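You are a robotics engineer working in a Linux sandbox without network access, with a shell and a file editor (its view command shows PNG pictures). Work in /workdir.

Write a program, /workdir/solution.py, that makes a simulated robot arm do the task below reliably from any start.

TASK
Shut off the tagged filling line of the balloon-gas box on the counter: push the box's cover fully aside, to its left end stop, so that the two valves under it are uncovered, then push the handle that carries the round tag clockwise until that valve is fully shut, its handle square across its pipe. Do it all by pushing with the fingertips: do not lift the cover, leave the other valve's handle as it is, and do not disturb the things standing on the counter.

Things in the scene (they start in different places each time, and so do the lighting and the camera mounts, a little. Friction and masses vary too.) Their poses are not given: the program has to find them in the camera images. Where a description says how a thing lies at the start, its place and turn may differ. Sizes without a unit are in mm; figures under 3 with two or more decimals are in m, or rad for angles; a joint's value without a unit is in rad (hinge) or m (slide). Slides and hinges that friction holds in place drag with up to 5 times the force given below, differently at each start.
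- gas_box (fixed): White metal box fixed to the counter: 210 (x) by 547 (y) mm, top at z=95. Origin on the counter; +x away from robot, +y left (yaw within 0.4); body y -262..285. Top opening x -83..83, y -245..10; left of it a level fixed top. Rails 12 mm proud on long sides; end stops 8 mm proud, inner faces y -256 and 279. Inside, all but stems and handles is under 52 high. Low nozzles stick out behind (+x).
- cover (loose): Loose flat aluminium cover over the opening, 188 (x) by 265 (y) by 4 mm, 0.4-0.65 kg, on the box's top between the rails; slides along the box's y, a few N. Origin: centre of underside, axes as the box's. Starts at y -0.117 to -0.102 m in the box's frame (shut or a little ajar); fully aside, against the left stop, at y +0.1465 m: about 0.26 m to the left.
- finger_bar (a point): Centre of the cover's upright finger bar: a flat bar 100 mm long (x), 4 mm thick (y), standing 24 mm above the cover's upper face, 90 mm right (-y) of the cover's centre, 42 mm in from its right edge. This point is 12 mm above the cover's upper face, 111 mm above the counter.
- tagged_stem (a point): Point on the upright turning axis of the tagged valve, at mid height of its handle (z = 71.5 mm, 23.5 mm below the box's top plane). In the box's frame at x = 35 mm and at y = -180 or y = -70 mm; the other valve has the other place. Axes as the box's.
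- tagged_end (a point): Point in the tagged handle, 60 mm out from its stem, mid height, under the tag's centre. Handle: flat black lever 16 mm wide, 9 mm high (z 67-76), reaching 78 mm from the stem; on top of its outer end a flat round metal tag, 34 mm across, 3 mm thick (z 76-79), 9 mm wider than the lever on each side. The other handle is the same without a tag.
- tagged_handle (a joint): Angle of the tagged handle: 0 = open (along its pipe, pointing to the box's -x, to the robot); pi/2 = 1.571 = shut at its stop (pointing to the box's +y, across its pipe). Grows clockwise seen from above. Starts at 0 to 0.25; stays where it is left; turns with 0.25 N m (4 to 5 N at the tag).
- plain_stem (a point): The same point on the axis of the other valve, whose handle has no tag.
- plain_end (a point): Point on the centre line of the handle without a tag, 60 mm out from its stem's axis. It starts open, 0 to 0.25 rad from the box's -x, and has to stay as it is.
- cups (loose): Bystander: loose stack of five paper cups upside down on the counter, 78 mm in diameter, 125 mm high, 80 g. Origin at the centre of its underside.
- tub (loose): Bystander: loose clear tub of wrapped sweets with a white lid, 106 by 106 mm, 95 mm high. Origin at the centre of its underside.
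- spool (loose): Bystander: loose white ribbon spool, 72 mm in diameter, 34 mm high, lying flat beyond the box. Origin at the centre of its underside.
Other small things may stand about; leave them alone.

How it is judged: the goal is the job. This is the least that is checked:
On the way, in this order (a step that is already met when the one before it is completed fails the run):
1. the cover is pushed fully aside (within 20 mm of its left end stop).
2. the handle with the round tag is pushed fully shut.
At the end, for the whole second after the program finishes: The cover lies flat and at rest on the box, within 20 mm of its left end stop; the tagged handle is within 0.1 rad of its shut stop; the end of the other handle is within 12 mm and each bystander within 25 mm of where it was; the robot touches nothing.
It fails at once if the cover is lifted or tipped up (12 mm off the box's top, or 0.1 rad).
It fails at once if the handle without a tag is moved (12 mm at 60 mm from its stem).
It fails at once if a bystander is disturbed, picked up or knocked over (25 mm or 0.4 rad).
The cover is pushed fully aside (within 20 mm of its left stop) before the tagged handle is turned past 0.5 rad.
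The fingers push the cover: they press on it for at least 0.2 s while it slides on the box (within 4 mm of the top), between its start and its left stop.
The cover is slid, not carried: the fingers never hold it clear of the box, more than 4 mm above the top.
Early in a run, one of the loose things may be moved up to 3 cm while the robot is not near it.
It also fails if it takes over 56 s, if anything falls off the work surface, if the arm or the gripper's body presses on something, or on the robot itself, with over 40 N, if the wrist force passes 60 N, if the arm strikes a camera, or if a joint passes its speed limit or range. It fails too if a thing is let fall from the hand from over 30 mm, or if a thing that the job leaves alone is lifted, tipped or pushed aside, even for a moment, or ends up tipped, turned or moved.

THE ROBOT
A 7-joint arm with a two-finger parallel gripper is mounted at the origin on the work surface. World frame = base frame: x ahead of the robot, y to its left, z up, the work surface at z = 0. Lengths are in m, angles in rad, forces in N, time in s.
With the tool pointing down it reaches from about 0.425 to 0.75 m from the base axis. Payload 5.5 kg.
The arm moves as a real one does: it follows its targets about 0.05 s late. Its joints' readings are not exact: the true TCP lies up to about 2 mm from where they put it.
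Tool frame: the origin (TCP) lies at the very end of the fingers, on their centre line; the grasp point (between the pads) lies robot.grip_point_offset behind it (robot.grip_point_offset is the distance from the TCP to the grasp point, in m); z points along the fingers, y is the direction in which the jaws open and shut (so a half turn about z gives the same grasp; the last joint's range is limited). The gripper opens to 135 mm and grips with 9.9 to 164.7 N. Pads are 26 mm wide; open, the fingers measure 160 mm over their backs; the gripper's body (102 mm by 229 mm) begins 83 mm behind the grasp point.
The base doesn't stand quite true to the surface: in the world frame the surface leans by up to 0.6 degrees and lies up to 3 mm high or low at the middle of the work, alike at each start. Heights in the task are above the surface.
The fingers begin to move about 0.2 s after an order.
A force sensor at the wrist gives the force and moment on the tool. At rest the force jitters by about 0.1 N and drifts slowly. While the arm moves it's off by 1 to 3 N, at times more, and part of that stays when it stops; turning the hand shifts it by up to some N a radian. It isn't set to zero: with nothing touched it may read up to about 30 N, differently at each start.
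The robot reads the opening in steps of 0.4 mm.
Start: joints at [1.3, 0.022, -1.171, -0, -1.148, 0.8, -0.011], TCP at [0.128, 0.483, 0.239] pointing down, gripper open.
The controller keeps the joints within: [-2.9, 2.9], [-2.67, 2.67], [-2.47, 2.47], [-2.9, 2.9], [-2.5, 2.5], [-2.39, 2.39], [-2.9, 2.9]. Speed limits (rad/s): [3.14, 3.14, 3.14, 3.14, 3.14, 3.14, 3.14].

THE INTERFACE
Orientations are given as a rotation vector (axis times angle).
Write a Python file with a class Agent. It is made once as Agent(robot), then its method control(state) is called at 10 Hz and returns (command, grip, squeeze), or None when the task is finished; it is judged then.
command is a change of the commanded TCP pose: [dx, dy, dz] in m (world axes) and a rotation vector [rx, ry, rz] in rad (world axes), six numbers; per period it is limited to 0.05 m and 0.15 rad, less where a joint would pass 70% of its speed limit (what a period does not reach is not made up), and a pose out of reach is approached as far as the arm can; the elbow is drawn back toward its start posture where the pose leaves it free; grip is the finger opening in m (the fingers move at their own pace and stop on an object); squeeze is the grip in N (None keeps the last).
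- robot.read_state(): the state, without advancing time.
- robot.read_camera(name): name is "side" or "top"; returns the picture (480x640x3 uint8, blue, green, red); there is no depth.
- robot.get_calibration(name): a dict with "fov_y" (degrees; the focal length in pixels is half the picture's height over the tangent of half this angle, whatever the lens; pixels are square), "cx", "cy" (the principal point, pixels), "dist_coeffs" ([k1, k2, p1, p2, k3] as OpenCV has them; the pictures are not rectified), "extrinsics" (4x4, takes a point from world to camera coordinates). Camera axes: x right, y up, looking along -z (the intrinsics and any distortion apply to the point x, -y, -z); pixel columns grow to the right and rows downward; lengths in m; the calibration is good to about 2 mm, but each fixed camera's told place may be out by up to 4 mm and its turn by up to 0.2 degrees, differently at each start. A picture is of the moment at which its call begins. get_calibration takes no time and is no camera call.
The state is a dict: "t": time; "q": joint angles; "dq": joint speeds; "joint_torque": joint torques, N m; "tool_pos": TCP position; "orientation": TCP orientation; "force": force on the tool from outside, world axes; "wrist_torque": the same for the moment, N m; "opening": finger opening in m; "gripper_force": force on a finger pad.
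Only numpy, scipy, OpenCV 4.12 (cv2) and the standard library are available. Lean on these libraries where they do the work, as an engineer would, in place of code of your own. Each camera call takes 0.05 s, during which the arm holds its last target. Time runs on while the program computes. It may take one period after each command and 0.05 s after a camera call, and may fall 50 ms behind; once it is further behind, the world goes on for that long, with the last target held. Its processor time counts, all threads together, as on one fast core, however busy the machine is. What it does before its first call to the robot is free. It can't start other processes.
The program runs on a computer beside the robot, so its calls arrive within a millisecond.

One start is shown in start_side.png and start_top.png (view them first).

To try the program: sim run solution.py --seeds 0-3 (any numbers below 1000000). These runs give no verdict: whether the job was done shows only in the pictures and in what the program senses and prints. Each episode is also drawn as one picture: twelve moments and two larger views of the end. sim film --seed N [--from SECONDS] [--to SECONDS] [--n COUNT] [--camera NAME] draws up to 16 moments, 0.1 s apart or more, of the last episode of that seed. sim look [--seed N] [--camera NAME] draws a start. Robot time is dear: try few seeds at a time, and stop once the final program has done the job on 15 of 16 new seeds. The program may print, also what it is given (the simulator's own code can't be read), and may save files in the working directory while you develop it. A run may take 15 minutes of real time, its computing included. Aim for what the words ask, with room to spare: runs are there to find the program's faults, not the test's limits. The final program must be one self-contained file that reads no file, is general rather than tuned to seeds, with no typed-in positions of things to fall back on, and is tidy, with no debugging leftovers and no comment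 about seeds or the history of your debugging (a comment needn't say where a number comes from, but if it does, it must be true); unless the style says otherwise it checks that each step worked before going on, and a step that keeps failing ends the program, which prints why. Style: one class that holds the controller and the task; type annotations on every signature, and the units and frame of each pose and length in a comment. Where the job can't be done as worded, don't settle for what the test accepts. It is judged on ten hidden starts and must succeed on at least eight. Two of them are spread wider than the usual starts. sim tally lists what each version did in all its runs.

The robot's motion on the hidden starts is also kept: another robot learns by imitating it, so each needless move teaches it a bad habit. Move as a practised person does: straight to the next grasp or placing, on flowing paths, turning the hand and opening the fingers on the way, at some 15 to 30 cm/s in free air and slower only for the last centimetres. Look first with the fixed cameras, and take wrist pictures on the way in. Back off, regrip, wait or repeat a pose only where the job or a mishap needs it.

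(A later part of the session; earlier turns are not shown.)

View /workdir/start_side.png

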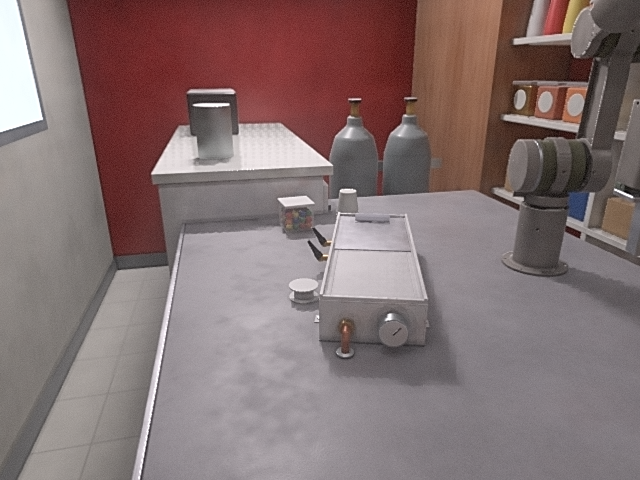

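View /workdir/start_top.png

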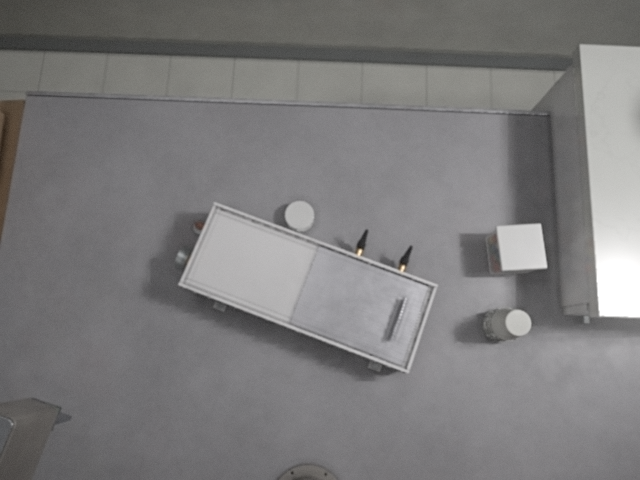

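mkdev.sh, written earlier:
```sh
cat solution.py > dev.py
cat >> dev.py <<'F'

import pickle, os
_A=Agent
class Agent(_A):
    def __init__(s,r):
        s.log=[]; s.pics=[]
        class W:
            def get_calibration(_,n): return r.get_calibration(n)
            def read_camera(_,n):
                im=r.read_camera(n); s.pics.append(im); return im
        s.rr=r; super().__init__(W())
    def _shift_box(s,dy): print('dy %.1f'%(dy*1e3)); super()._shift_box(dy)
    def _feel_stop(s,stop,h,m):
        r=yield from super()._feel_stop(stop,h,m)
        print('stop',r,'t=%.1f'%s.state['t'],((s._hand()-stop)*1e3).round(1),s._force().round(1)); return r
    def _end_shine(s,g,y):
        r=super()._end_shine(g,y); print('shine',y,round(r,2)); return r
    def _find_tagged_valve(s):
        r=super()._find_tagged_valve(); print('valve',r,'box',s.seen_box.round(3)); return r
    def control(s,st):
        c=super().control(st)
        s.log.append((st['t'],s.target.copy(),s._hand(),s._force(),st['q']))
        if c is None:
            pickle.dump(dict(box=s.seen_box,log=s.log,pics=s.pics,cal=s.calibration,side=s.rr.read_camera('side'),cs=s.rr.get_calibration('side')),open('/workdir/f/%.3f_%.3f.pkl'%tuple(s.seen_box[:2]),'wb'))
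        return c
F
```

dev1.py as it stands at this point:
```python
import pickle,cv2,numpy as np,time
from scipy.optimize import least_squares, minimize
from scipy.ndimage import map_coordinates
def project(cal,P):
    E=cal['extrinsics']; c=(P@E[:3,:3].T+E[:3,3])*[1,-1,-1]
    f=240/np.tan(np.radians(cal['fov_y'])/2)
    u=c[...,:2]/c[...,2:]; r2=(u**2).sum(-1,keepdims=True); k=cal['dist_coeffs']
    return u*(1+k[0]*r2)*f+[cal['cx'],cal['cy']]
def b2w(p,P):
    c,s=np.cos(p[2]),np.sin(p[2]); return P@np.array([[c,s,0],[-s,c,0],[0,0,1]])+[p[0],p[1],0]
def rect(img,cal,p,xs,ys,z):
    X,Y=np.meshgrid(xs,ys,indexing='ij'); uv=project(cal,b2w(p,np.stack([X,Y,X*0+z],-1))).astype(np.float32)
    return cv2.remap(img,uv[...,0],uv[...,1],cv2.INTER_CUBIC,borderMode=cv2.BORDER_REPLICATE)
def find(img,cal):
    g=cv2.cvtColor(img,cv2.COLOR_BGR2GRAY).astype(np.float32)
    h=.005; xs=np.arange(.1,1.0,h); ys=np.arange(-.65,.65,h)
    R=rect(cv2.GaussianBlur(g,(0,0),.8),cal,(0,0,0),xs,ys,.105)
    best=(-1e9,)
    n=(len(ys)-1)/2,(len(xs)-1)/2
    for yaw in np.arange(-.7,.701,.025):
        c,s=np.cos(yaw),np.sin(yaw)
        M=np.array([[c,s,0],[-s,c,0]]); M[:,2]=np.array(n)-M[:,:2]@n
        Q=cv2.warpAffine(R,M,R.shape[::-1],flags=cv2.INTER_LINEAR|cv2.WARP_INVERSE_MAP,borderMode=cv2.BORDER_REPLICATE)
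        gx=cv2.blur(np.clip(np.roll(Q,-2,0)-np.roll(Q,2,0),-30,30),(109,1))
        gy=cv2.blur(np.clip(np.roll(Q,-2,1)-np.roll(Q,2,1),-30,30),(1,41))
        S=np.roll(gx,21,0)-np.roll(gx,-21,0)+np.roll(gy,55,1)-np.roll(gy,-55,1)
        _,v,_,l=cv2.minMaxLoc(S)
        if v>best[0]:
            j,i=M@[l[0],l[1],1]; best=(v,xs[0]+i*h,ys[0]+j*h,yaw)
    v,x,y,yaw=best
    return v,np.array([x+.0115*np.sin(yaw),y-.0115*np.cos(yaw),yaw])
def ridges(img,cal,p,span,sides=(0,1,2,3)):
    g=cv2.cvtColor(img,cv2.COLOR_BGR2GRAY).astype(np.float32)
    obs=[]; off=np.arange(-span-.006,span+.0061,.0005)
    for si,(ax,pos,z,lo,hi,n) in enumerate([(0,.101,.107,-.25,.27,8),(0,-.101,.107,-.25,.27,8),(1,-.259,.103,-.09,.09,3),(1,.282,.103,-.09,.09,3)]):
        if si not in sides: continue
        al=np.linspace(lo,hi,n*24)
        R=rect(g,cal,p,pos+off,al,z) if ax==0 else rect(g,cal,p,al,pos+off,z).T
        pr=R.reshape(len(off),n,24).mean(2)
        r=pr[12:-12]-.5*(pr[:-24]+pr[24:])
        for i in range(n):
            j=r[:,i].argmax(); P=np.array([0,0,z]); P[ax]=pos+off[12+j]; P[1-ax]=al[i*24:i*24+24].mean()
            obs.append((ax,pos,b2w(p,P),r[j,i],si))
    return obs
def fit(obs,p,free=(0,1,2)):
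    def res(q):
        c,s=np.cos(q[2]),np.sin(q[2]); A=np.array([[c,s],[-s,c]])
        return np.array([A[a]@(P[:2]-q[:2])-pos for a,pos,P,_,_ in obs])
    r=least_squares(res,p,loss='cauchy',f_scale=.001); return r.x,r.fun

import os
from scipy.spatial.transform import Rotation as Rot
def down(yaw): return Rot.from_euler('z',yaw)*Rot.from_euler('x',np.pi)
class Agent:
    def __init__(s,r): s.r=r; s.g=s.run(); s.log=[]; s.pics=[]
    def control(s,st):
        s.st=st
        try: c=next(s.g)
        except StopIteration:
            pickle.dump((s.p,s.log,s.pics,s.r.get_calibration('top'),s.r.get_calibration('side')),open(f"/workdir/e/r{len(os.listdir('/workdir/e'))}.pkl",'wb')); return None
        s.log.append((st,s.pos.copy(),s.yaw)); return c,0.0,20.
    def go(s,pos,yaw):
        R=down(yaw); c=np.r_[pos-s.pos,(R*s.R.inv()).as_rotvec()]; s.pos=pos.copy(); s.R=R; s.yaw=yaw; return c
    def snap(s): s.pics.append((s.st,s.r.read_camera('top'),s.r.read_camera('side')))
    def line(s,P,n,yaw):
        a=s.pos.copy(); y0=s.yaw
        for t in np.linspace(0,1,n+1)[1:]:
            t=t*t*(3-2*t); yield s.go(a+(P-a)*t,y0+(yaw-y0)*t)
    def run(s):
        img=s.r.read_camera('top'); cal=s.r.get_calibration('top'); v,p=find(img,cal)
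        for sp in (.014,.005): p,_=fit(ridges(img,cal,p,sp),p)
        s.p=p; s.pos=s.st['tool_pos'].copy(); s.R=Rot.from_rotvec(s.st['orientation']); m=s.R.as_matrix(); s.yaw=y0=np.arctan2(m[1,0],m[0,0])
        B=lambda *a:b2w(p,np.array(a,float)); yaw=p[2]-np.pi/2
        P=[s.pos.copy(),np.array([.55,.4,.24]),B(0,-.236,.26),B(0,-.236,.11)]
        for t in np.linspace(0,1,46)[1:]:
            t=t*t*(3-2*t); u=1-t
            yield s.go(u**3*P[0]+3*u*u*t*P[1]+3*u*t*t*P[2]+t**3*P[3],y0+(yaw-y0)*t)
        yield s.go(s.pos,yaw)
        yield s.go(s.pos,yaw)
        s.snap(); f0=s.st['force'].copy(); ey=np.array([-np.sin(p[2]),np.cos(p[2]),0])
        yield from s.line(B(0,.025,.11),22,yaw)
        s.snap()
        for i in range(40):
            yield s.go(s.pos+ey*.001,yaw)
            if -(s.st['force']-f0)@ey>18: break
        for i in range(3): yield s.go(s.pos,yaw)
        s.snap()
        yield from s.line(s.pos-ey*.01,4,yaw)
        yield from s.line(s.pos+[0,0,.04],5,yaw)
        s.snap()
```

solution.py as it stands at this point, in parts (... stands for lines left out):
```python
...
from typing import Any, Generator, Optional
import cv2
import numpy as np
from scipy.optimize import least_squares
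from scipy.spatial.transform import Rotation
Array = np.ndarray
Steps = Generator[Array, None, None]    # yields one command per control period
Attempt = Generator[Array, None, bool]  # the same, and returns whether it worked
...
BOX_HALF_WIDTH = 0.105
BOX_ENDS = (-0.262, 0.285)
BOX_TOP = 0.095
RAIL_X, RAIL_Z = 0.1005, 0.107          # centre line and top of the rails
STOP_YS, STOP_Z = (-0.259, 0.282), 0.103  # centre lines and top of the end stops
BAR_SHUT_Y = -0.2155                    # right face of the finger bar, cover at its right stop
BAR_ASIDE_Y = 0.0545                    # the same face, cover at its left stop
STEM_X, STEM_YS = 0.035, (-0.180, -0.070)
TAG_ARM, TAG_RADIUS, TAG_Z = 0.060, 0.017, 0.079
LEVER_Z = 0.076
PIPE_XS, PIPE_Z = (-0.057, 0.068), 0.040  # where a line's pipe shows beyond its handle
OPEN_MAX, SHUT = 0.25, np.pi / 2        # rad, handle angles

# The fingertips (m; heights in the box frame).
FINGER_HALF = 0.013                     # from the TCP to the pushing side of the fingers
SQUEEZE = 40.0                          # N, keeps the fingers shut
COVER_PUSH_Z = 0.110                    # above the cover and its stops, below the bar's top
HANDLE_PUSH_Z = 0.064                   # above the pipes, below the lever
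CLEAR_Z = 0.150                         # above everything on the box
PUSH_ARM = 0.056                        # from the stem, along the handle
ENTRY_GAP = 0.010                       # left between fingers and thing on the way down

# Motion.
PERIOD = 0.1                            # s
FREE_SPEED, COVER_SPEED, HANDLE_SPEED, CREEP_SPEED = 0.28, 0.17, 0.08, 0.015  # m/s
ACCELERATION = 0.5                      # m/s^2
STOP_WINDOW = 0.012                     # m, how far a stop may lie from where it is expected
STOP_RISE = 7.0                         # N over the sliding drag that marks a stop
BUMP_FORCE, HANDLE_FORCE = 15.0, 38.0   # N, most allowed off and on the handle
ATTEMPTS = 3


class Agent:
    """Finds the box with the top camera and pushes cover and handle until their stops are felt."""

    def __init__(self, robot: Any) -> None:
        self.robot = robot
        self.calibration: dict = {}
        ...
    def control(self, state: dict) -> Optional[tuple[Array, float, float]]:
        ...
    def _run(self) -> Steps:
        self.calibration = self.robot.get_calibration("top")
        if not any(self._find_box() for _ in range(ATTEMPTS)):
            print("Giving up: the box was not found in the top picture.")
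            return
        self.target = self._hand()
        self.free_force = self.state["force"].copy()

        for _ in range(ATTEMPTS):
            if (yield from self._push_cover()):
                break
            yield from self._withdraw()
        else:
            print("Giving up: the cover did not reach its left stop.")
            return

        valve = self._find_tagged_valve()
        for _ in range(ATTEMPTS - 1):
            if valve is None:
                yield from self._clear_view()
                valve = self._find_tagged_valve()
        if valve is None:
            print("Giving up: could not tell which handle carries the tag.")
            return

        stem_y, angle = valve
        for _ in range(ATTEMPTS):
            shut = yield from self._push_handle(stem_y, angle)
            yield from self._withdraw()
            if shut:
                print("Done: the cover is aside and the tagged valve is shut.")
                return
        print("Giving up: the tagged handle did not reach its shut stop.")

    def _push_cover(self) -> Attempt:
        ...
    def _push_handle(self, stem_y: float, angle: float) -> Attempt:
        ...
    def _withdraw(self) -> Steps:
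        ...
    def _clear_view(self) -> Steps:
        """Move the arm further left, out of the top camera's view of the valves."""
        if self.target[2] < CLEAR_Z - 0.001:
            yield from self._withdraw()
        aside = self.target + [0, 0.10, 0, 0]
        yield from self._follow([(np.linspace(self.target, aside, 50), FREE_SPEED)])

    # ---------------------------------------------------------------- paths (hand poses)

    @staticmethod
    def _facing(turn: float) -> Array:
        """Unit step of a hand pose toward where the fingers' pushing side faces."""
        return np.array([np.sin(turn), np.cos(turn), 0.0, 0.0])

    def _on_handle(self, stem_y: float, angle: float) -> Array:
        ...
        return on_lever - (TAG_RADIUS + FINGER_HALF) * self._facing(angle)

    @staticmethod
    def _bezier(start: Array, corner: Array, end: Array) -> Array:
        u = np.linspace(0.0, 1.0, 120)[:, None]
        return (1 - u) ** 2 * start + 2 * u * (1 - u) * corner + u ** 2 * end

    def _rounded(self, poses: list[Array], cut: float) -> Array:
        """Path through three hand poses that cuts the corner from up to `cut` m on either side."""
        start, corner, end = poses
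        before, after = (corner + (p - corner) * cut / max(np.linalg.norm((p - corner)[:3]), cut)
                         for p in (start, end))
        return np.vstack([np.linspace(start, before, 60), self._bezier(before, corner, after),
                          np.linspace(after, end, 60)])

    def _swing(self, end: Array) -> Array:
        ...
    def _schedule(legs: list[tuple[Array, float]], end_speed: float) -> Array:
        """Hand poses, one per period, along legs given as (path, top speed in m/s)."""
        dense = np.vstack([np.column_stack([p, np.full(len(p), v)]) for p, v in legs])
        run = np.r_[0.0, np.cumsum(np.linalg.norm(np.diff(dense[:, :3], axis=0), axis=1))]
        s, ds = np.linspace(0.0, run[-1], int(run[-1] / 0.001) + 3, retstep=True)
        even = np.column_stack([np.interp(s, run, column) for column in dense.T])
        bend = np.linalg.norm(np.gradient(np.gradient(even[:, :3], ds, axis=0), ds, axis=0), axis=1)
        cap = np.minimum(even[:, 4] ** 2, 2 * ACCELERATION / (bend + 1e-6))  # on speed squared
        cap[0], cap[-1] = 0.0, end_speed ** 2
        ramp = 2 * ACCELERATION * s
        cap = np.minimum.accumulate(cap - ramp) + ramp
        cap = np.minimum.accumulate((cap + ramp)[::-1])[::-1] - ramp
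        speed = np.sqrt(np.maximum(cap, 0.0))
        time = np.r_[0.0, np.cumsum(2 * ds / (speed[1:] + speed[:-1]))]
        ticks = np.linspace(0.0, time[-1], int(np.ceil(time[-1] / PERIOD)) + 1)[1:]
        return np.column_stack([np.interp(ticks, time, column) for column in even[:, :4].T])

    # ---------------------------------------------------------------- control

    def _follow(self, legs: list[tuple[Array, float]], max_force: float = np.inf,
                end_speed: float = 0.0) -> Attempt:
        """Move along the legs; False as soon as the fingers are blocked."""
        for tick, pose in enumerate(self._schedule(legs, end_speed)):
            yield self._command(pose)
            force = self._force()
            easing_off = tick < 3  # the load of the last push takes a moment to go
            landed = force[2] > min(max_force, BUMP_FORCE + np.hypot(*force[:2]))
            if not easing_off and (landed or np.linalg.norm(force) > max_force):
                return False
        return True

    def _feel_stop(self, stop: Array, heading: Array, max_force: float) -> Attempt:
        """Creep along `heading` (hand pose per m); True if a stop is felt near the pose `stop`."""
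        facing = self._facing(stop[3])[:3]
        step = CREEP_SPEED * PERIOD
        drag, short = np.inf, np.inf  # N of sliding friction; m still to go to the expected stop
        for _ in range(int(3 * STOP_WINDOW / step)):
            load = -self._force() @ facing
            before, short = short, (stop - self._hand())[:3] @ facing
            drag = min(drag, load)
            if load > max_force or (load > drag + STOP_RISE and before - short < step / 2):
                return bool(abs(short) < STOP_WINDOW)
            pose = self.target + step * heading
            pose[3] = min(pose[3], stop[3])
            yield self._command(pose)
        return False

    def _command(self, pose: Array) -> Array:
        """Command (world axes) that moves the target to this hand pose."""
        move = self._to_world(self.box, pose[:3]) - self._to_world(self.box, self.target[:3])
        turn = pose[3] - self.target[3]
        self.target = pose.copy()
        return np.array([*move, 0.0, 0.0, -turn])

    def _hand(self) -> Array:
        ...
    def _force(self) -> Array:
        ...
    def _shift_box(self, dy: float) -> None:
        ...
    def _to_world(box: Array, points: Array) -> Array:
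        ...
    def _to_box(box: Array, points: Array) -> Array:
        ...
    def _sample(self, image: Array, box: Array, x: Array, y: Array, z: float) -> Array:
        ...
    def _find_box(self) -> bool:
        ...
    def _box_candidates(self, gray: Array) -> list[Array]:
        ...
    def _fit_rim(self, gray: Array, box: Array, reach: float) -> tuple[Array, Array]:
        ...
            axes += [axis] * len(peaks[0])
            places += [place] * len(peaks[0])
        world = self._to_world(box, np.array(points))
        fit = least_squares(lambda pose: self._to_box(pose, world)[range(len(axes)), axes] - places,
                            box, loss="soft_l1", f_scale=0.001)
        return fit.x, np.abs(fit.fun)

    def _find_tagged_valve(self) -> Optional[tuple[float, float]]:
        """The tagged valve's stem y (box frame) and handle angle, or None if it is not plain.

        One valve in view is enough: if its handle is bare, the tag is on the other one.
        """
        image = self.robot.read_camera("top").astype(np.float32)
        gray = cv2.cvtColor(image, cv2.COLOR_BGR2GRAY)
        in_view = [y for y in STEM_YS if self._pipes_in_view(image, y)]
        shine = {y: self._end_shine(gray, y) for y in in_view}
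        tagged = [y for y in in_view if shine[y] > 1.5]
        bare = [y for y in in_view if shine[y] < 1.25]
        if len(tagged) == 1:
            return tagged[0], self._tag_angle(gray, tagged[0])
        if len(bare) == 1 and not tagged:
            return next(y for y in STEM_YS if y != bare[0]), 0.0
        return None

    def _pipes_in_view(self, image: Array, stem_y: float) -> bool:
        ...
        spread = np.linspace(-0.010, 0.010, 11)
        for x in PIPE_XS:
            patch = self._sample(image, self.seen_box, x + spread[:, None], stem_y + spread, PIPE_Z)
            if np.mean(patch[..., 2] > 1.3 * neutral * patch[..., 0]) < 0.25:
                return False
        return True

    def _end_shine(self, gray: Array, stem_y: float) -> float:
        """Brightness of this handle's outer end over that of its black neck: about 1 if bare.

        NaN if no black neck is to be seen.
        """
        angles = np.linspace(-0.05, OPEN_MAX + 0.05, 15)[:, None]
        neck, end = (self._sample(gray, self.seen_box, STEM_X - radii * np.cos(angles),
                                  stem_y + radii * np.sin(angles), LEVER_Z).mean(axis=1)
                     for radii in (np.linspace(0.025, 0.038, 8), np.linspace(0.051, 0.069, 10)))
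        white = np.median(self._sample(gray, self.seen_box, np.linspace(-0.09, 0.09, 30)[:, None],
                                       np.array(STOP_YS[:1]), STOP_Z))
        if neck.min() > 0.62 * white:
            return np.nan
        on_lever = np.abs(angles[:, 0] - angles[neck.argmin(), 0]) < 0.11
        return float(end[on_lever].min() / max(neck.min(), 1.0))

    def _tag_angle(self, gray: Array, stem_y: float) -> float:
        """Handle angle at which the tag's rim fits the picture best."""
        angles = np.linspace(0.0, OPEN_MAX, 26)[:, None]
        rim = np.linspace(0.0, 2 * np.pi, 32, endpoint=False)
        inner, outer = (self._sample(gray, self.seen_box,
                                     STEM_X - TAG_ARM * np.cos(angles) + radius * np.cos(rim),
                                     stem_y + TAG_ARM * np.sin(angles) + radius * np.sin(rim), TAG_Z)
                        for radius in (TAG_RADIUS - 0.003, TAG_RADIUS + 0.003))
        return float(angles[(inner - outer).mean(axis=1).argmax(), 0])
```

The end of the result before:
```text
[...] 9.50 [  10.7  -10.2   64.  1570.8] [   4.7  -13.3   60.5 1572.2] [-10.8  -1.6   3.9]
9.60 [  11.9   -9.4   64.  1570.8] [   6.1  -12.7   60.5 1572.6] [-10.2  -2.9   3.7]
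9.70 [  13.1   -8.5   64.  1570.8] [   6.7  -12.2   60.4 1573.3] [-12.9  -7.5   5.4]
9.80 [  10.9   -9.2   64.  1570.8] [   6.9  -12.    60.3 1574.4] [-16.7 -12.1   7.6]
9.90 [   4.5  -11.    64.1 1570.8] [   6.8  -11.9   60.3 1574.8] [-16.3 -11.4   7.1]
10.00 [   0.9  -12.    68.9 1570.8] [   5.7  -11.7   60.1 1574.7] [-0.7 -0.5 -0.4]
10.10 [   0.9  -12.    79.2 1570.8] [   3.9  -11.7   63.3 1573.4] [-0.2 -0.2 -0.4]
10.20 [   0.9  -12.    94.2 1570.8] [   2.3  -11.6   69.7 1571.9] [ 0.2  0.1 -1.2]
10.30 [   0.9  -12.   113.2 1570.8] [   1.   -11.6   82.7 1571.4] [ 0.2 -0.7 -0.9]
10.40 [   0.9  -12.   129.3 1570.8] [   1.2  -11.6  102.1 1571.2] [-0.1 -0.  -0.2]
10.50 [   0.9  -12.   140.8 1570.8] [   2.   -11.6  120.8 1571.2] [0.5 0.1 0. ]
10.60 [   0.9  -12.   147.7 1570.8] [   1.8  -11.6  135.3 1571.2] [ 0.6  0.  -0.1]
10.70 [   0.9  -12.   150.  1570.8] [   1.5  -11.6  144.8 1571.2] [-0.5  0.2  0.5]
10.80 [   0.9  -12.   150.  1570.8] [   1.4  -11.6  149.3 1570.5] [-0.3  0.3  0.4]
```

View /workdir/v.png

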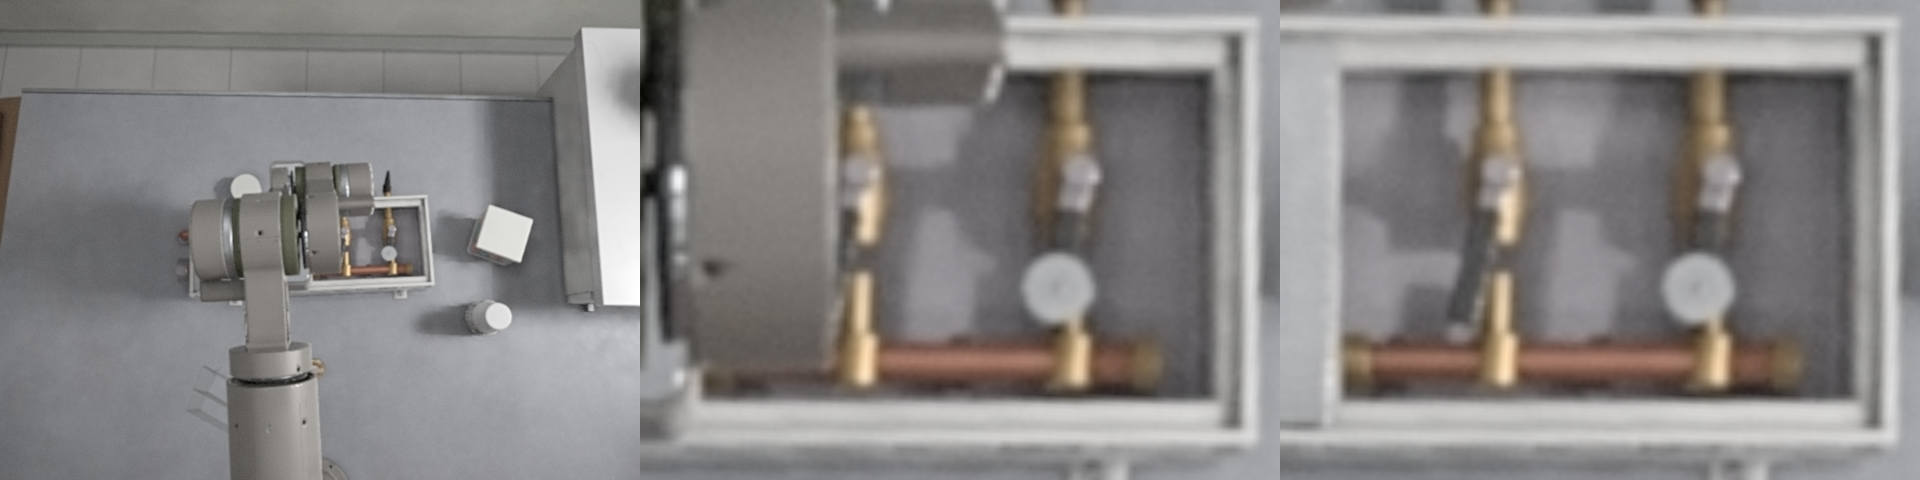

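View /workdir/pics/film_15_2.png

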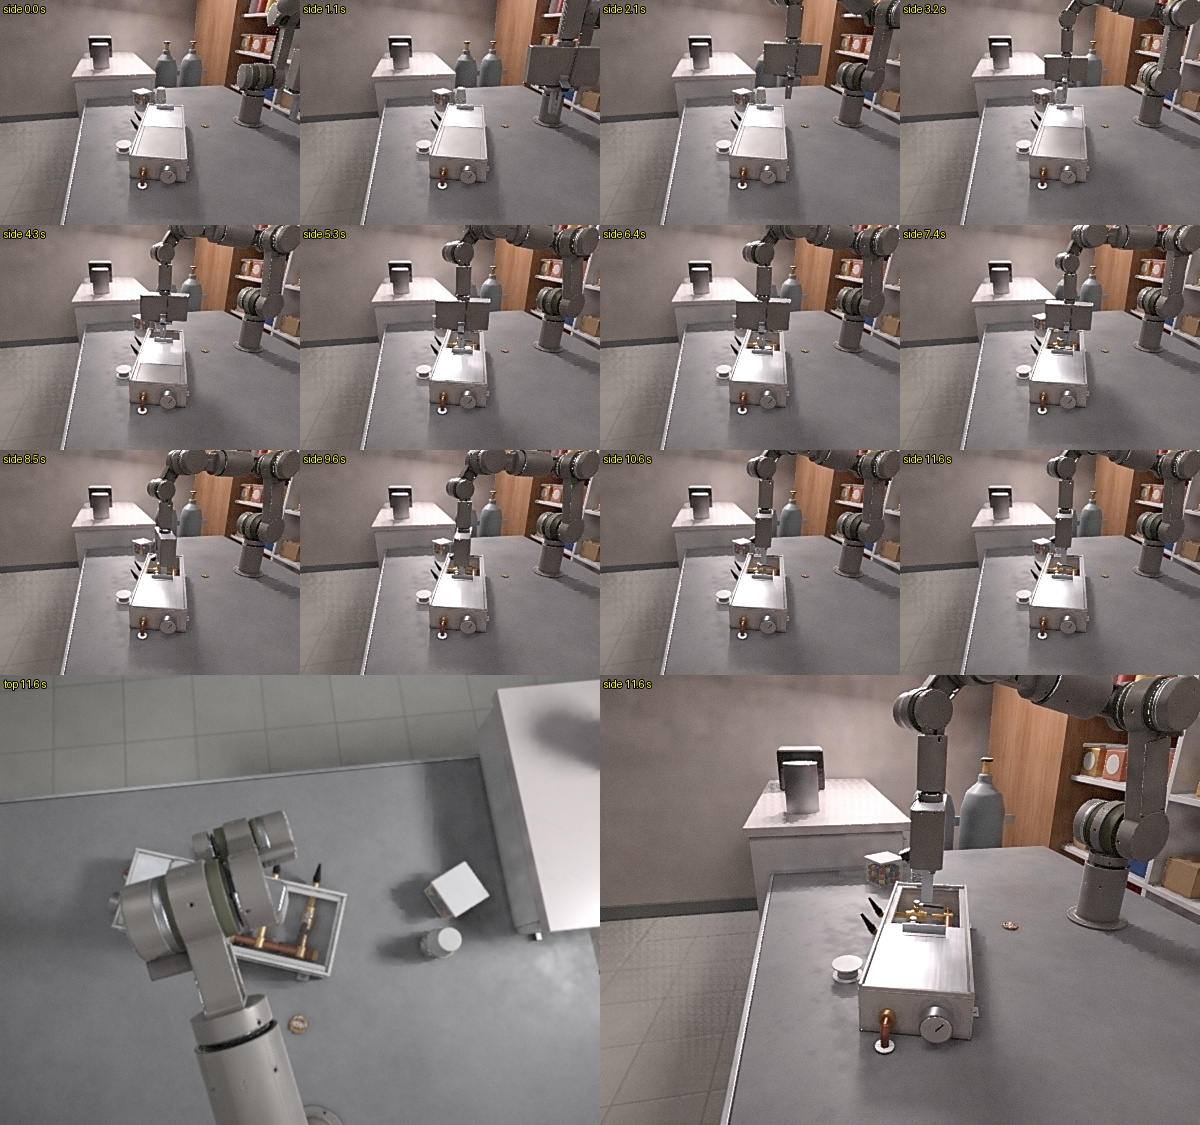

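```bash
cd /workdir; python3 - <<'E'
s=open('solution.py').read()
def between(a,b,new):
    global s
    i=s.index(a); j=s.index(b,i) if b else len(s); s=s[:i]+new+s[j:]
def rep(a,b):
    global s
    assert a in s,a; s=s.replace(a,b)
between("        valve = self._find_tagged_valve()\n        for","    # ---------------------------------------------------------------- paths",'''        stem_y = self._find_tagged_valve()
        for _ in range(ATTEMPTS - 1):
            if stem_y is None:
                yield from self._clear_view()
                stem_y = self._find_tagged_valve()
        if stem_y is None:
            print("Giving up: could not tell which handle carries the tag.")
            return

        for _ in range(ATTEMPTS):
            shut = yield from self._push_handle(stem_y)
            yield from self._withdraw()
            if shut:
                print("Done: the cover is aside and the tagged valve is shut.")
                return
        print("Giving up: the tagged handle did not reach its shut stop.")

    def _push_cover(self) -> Attempt:
        """Come down right of wherever the finger bar can be, and slide it to the left stop."""
        entry = np.array([0.0, BAR_SHUT_Y - FINGER_HALF - ENTRY_GAP, COVER_PUSH_Z, 0.0])
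        stop = np.array([0.0, BAR_ASIDE_Y - FINGER_HALF, COVER_PUSH_Z, 0.0])
        above = entry + 0.025 * UP
        creep = stop + CREEP_MARKS[:, None] * LEFT
        legs = [(self._swing(above), FREE_SPEED),
                (self._rounded(above, entry, creep[0], 0.010), COVER_SPEED)]
        if not (yield from self._follow(legs, COVER_FORCE, CREEP_SPEED)):
            print("The fingers were blocked before the cover was aside.")
            return False
        if not (yield from self._feel_stop(creep[1:], stop, COVER_FORCE)):
            print("The cover's stop was not felt where it should be.")
            return False
        # The stop places the box along its rails better than the camera does.
        self._shift_box(self._hand()[1] - stop[1])
        return True

    def _push_handle(self, stem_y: float) -> Attempt:
        """Dip in right of the handle whose stem is at stem_y (m, box frame) and swing it shut."""
        arc = np.array([self._on_handle(stem_y, angle)
                        for angle in np.linspace(0.0, SHUT + CREEP_MARKS[0] / TAG_ARM, 100)])
        creep = np.array([self._on_handle(stem_y, SHUT + min(mark, 0.0) / TAG_ARM)
                          + max(mark, 0.0) * self._facing(SHUT) for mark in CREEP_MARKS])
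        entry = arc[0] - ENTRY_GAP * LEFT
        above = entry + 0.020 * UP
        over = entry + (self.target[2] - entry[2]) * UP
        legs = [(self._rounded(self.target, over, above, 0.060), FREE_SPEED),
                (self._rounded(above, entry, arc[0], 0.007), COVER_SPEED),
                (arc, HANDLE_SPEED)]
        if not (yield from self._follow(legs, HANDLE_FORCE, CREEP_SPEED)):
            print("The fingers were blocked before the handle was shut.")
            return False
        if not (yield from self._feel_stop(creep[1:], self._on_handle(stem_y, SHUT), HANDLE_FORCE)):
            print("The handle's stop was not felt where it should be.")
            return False
        return True

    def _withdraw(self) -> Steps:
        """Ease off whatever the fingers push, and rise clear of the box."""
        hand, turn = self._hand(), self.target[3]
        back = np.array([*hand[:2], max(hand[2], self.target[2]), turn]) - 0.006 * self._facing(turn)
        up = back + max(CLEAR_Z - back[2], 0.02) * UP
        yield from self._follow([(self._rounded(self.target, back, up, 0.005), FREE_SPEED)])

    def _clear_view(self) -> Steps:
        """Move the arm further left, out of the top camera's view of the valves."""
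        if self.target[2] < CLEAR_Z - 0.001:
            yield from self._withdraw()
        aside = self.target + 0.12 * LEFT
        yield from self._follow([(np.linspace(self.target, aside, 50), FREE_SPEED)])

''')
rep("def _rounded(self, poses: list[Array], cut: float) -> Array:","def _rounded(self, start: Array, corner: Array, end: Array, cut: float) -> Array:")
rep("        start, corner, end = poses\n","")
rep('''        cap = np.minimum(even[:, 4] ** 2, 2 * ACCELERATION / (bend + 1e-6))  # on speed squared
''','''        top = np.minimum(even[:, 4], TURN_SPEED / (np.abs(np.gradient(even[:, 3], ds)) + 1e-6))
        cap = np.minimum(top ** 2, 2 * ACCELERATION / (bend + 1e-6))  # on speed squared
''')
between("    def _follow(","    def _command",'''    def _follow(self, legs: list[tuple[Array, float]], max_force: float = np.inf,
                end_speed: float = 0.0) -> Attempt:
        """Move along the legs; False as soon as the fingers land on something or are blocked."""
        for tick, pose in enumerate(self._schedule(legs, end_speed)):
            yield self._command(pose)
            force = self._force()
            sideways = np.hypot(*force[:2])
            easing_off = tick < 3  # the load of the last push takes a moment to go
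            if not easing_off and (sideways > max_force or force[2] > sideways + LANDING_FORCE):
                return False
        return True

    def _feel_stop(self, creep: Array, stop: Array, max_force: float) -> Attempt:
        """Creep through these hand poses until the fingers stall; True if near the pose `stop`."""
        facing = self._facing(stop[3])[:3]
        loads = []      # N, against the push; their median is the sliding drag
        short = np.inf  # m still to go to the expected stop
        for pose in creep:
            loads.append(-self._force() @ facing)
            before, short = short, (stop - self._hand())[:3] @ facing
            stalled = before - short < CREEP_SPEED * PERIOD / 2
            if loads[-1] > max_force or (stalled and loads[-1] > np.median(loads) + STOP_RISE):
                return bool(abs(short) < STOP_WINDOW)
            yield self._command(pose)
        return False

''')
between("    def _find_tagged_valve","    def _end_shine",'''    def _find_tagged_valve(self) -> Optional[float]:
        """The y (m, box frame) of the tagged valve's stem, or None if the picture leaves doubt.

        One handle in view is enough: if it is bare, the tag is on the other. The right one is
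        read first, as the arm stands on the left.
        """
        image = self.robot.read_camera("top").astype(np.float32)
        gray = cv2.cvtColor(image, cv2.COLOR_BGR2GRAY)
        for stem_y, other_y in (STEM_YS, STEM_YS[::-1]):
            if self._pipes_in_view(image, stem_y):
                shine = self._end_shine(gray, stem_y)
                if shine > 1.5:
                    return stem_y
                if shine < 1.25:
                    return other_y
        return None

    def _pipes_in_view(self, image: Array, stem_y: float) -> bool:
        """Whether brass or copper shows all round this valve's handle, so the arm does not hide it."""
        neutral = np.median(image[::8, ::8, 2] / (image[::8, ::8, 0] + 1))  # red over blue
        spread = np.linspace(-0.010, 0.010, 11)
        for x, dy in PIPE_SPOTS:
            patch = self._sample(image, self.seen_box, x + spread[:, None], stem_y + dy + spread,
                                 PIPE_Z)
            if np.mean(patch[..., 2] > 1.3 * neutral * patch[..., 0]) < 0.2:
                return False
        return True

''')
s=s[:s.index("\n    def _tag_angle")]
between("TAG_ARM, TAG_RADIUS","OPEN_MAX",'''TAG_ARM, TAG_RADIUS = 0.060, 0.017
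LEVER_Z = 0.076
PIPE_SPOTS = ((-0.057, 0.0), (-0.057, 0.035), (0.062, 0.0))  # (x, y from a stem) of bare pipe
PIPE_Z = 0.040
''')
rep("COVER_PUSH_Z = 0.110","COVER_PUSH_Z = 0.111"); rep("HANDLE_PUSH_Z = 0.064","HANDLE_PUSH_Z = 0.066")
rep("0.08, 0.015  # m/s\n","0.08, 0.018  # m/s\nTURN_SPEED = 1.3                        # rad/s\n")
rep("BUMP_FORCE, HANDLE_FORCE = 15.0, 38.0   # N, most allowed off and on the handle\n","COVER_FORCE, HANDLE_FORCE = 25.0, 36.0  # N, hardest push allowed on each\nLANDING_FORCE = 12.0                    # N, upward, beyond what a push's friction can give\n")
rep("STOP_RISE =","CREEP_MARKS = np.arange(-STOP_WINDOW, 2 * STOP_WINDOW, CREEP_SPEED * PERIOD)  # m past a stop\nSTOP_RISE =")
rep("ATTEMPTS = 3\n","ATTEMPTS = 3\nLEFT, UP = np.array([0.0, 1.0, 0.0, 0.0]), np.array([0.0, 0.0, 1.0, 0.0])  # hand pose steps\n")
open('solution.py','w').write(s)
m=open('mkdev.sh').read()
m=m.replace("def _feel_stop(s,stop,h,m):\n        r=yield from super()._feel_stop(stop,h,m)","def _feel_stop(s,c,stop,m):\n        print('drag',s._force().round(1),end=' '); r=yield from super()._feel_stop(c,stop,m)")
m=m.replace("    def control(s,st):",'''    def mv(s,*p,v=.25):
        yield from s._follow([(np.linspace(s.target,np.array(p,float),50),v)])
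    def _run(s):
        yield from super()._run()
        print('end t=%.1f'%s.state['t'])
        yield from s.mv(*s.target[:2]+[0,.05],.17,s.target[3]); yield from s.mv(0,.22,.17,0)
        s.robot.read_camera('top')
        if EXTRA:
            for y,z in ((.22,.099),(-.259,.103)):
                yield from s.mv(0,y,.15,0); yield from s.mv(0,y,z+.012,0)
                for i in range(3): yield s._command(s.target)
                f=s._force()[2]
                while s._force()[2]<f+4 and s.target[2]>z-.012: yield s._command(s.target-.0007*UP)
                print('touch',s._to_world(s.box,s._hand()[:3]).round(3),'dz %.1f'%((s._hand()[2]-z)*1e3))
                yield from s.mv(0,y,.15,0)
            for P in ((.38,-.05,.15),(.35,-.05,.07),(.38,-.05,.18),(.75,.25,.18)):
                yield from s.mv(*s._to_box(s.box,np.array(P)),0)
                for i in range(3): yield s._command(s.target)
                print('reach',P,s.state['tool_pos'].round(3),s.state['q'].round(2))
    def control(s,st):''').replace("_A=Agent","_A=Agent; EXTRA=0")
open('mkdev.sh','w').write(m)
E
python3 - <<'E'
import pickle,glob,numpy as np,solution as S
class R:
    def read_camera(s,n): return s.im
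r=R(); a=S.Agent(r)
for f in glob.glob('f/*'):
    d=pickle.load(open(f,'rb')); a.calibration=d['cal']; a.seen_box=d['box']; r.im=d['pics'][1]
    print(f,a._find_tagged_valve(),[a._pipes_in_view(r.im.astype('f'),y) for y in S.STEM_YS])
E
mkdir -p f0; mv f/* f0; sh mkdev.sh; sed 's/EXTRA=0/EXTRA=1/' dev.py > dev2.py; sim run dev2.py --seeds 1-2 | grep -v drawn; sim run dev.py --seeds 4-9 | grep -v drawn
cat > t9.py <<'E'
import pickle,glob,numpy as np,cv2,solution as S
o=[]
for f in sorted(glob.glob('f/*')):
    d=pickle.load(open(f,'rb'));a=S.Agent(None);a.calibration=d['cal']
    row=[]
    for i in (d['pics'][1],d['pics'][-1]):
        r=a._sample(i,d['box'],np.arange(.11,-.11,-.0007)[:,None],np.arange(.04,-.28,-.0007)[None],.078).copy()
        for y in S.STEM_YS: cv2.circle(r,(round((.04-y-.06)/.0007),round(.075/.0007)),2,(0,0,255),-1)
        row.append(r)
    cv2.putText(row[0],f,(5,20),0,.6,(0,0,255),2); o.append(np.hstack(row))
if len(o)%2:o.append(o[0]*0)
cv2.imwrite('v.png',np.vstack([np.hstack(o[i:i+2]) for i in range(0,len(o),2)]))
E
python3 t9.py
```

View /workdir/v.png

```text
f/0.580_0.225.pkl -0.07 [True, True]
f/0.564_0.005.pkl -0.18 [True, False]
f/0.606_0.089.pkl -0.18 [True, True]
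f/0.578_0.132.pkl -0.07 [True, True]
seed 1: ran (31.7 s)
  peaks (forces smoothed over 0.04 s; joint_speed as a share of its limit): {'wrist_N': 25.39, 'joint_speed': 0.43}
  printed:
    drag [ 0.7  0.3 -0.9] stop True t=5.8 [ 0.5 -5.6  1.7  2.1] [ -5.4 -17.5   6.8]
    dy -5.6
    shine -0.18 1.02
    valve -0.07 box [0.58  0.225 0.359]
    drag [-12.9   0.6   5. ] stop True t=9.6 [ 1.7 -0.3 -4.7 -0.9] [-23.4   7.2   9.2]
    Done: the cover is aside and the tagged valve is shut.
    end t=10.6
    touch [0.505 0.426 0.098] dz -1.5
    touch [ 0.673 -0.022  0.103] dz 0.1
    reach (0.38, -0.05, 0.15) [ 0.379 -0.05   0.151] [-0.14 -0.32 -1.64 -0.   -1.28  0.54 -2.07]
    reach (0.35, -0.05, 0.07) [ 0.351 -0.05   0.071] [-0.16 -0.4  -1.87 -0.   -1.27  0.4  -2.09]
    reach (0.38, -0.05, 0.18) [ 0.38 -0.05  0.18] [-0.15 -0.32 -1.57 -0.   -1.29  0.6  -2.07]
    reach (0.75, 0.25, 0.18) [0.751 0.251 0.178] [ 0.32  0.98 -0.22 -0.   -0.48  1.46 -1.61]
seed 2: ran (30.4 s)
  peaks (forces smoothed over 0.04 s; joint_speed as a share of its limit): {'wrist_N': 18.75, 'joint_speed': 0.43}
  printed:
    drag [ 0.2 -1.3 -0.9] stop True t=5.8 [-0.2 -0.8  0.5  0.9] [  4.1 -13.6   2. ]
    dy -0.8
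    shine -0.18 0.96
    valve -0.07 box [ 0.578  0.132 -0.326]
    drag [-6.9 -6.9  7.3] stop True t=9.0 [ -5.   -5.4  -1.8 -31.6] [-14.9  -6.6  10.5]
    Done: the cover is aside and the tagged valve is shut.
    end t=10.0
    touch [0.649 0.34  0.098] dz -1.4
    touch [ 0.495 -0.114  0.104] dz 1.0
    reach (0.38, -0.05, 0.15) [ 0.38  -0.05   0.151] [-0.14 -0.32 -1.64  0.   -1.28  0.55 -1.39]
    reach (0.35, -0.05, 0.07) [ 0.35  -0.05   0.071] [-0.16 -0.4  -1.87  0.   -1.27  0.41 -1.4 ]
    reach (0.38, -0.05, 0.18) [ 0.38 -0.05  0.18] [-0.15 -0.32 -1.57  0.   -1.28  0.6  -1.39]
    reach (0.75, 0.25, 0.18) [0.75  0.251 0.178] [ 0.32  0.98 -0.22  0.   -0.48  1.46 -0.93]
2 run
seed 4: ran (15.4 s)
  peaks (forces smoothed over 0.04 s; joint_speed as a share of its limit): {'wrist_N': 25.07, 'joint_speed': 0.44}
  printed:
    drag [ 0.6 -0.4 -1. ] stop True t=6.2 [-0.3  3.6  0.5  1.9] [  4.9 -16.8   2.6]
    dy 3.6
    shine -0.18 2.35
    valve -0.18 box [ 0.526  0.086 -0.339]
    drag [-12.9   6.4   2.8] stop True t=10.6 [ 3.2  1.  -3.4 -1.2] [-23.1   2.5  10. ]
    Done: the cover is aside and the tagged valve is shut.
    end t=11.6
seed 5: ran (15.2 s)
  peaks (forces smoothed over 0.04 s; joint_speed as a share of its limit): {'wrist_N': 22.94, 'joint_speed': 0.43}
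  printed:
    drag [ 0.6 -0.5 -1.3] stop True t=6.2 [-0.   1.8  0.5  2. ] [  3.9 -16.8   1.5]
    dy 1.8
    shine -0.18 2.43
    valve -0.18 box [ 0.582  0.114 -0.173]
    drag [-10.8   4.    5.8] stop True t=10.4 [ 1.5 -0.2 -3.3 -1. ] [-19.2   4.6   9.6]
    Done: the cover is aside and the tagged valve is shut.
    end t=11.4
seed 6: ran (15.1 s)
  peaks (forces smoothed over 0.04 s; joint_speed as a share of its limit): {'wrist_N': 28.5, 'joint_speed': 0.44}
  printed:
    drag [ 0.  -0.4 -0.4] stop True t=6.5 [0.1 3.3 0.5 2.5] [  2.8 -19.6   1.2]
    dy 3.3
    shine -0.18 1.26
    shine -0.07 2.37
    valve -0.07 box [ 0.54   0.074 -0.097]
    drag [-13.7  -2.2   9.4] stop True t=10.4 [ 2.5  0.1 -3.2 -0. ] [-25.8  -2.1  13.2]
    Done: the cover is aside and the tagged valve is shut.
    end t=11.4
seed 7: ran (14.9 s)
  peaks (forces smoothed over 0.04 s; joint_speed as a share of its limit): {'wrist_N': 36.76, 'joint_speed': 0.44}
  printed:
    drag [ 0.2 -1.2 -0.8] stop True t=6.2 [-0.1  3.8  0.5  2. ] [  3.8 -15.7   2.2]
    dy 3.8
    shine -0.18 0.95
    valve -0.07 box [ 0.566  0.141 -0.217]
    drag [-20.6   2.5  18.6] stop True t=10.2 [ 2.5  0.1 -2.1 -3.5] [-31.    4.2  18.9]
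    Done: the cover is aside and the tagged valve is shut.
    end t=11.2
seed 8: ran (15.2 s)
  peaks (forces smoothed over 0.04 s; joint_speed as a share of its limit): {'wrist_N': 26.49, 'joint_speed': 0.43}
  printed:
    drag [ 0.7 -0.6  0.4] stop True t=6.2 [0.3 3.6 0.6 2. ] [  2.7 -19.1   2.1]
    dy 3.6
    shine -0.18 2.76
    valve -0.18 box [0.526 0.182 0.229]
    drag [-10.8  -1.9   4.1] stop True t=10.4 [-0.1 -0.5 -4.6 -0. ] [-22.7   5.   13.1]
    Done: the cover is aside and the tagged valve is shut.
    end t=11.4
seed 9: ran (14.6 s)
  peaks (forces smoothed over 0.04 s; joint_speed as a share of its limit): {'wrist_N': 22.36, 'joint_speed': 0.44}
  printed:
    drag [ 0.1 -1.1 -0.7] stop True t=6.7 [0.3 1.2 0.6 2.2] [ -0.2 -22.6  -1.6]
    dy 1.2
    shine -0.18 0.99
    valve -0.07 box [0.495 0.016 0.22 ]
    drag [-7.1 -4.6  3.2] stop True t=9.9 [-5.  -2.5 -3.9 -5.2] [-14.8 -13.5   7.2]
    Done: the cover is aside and the tagged valve is shut.
    end t=10.9
6 run
```

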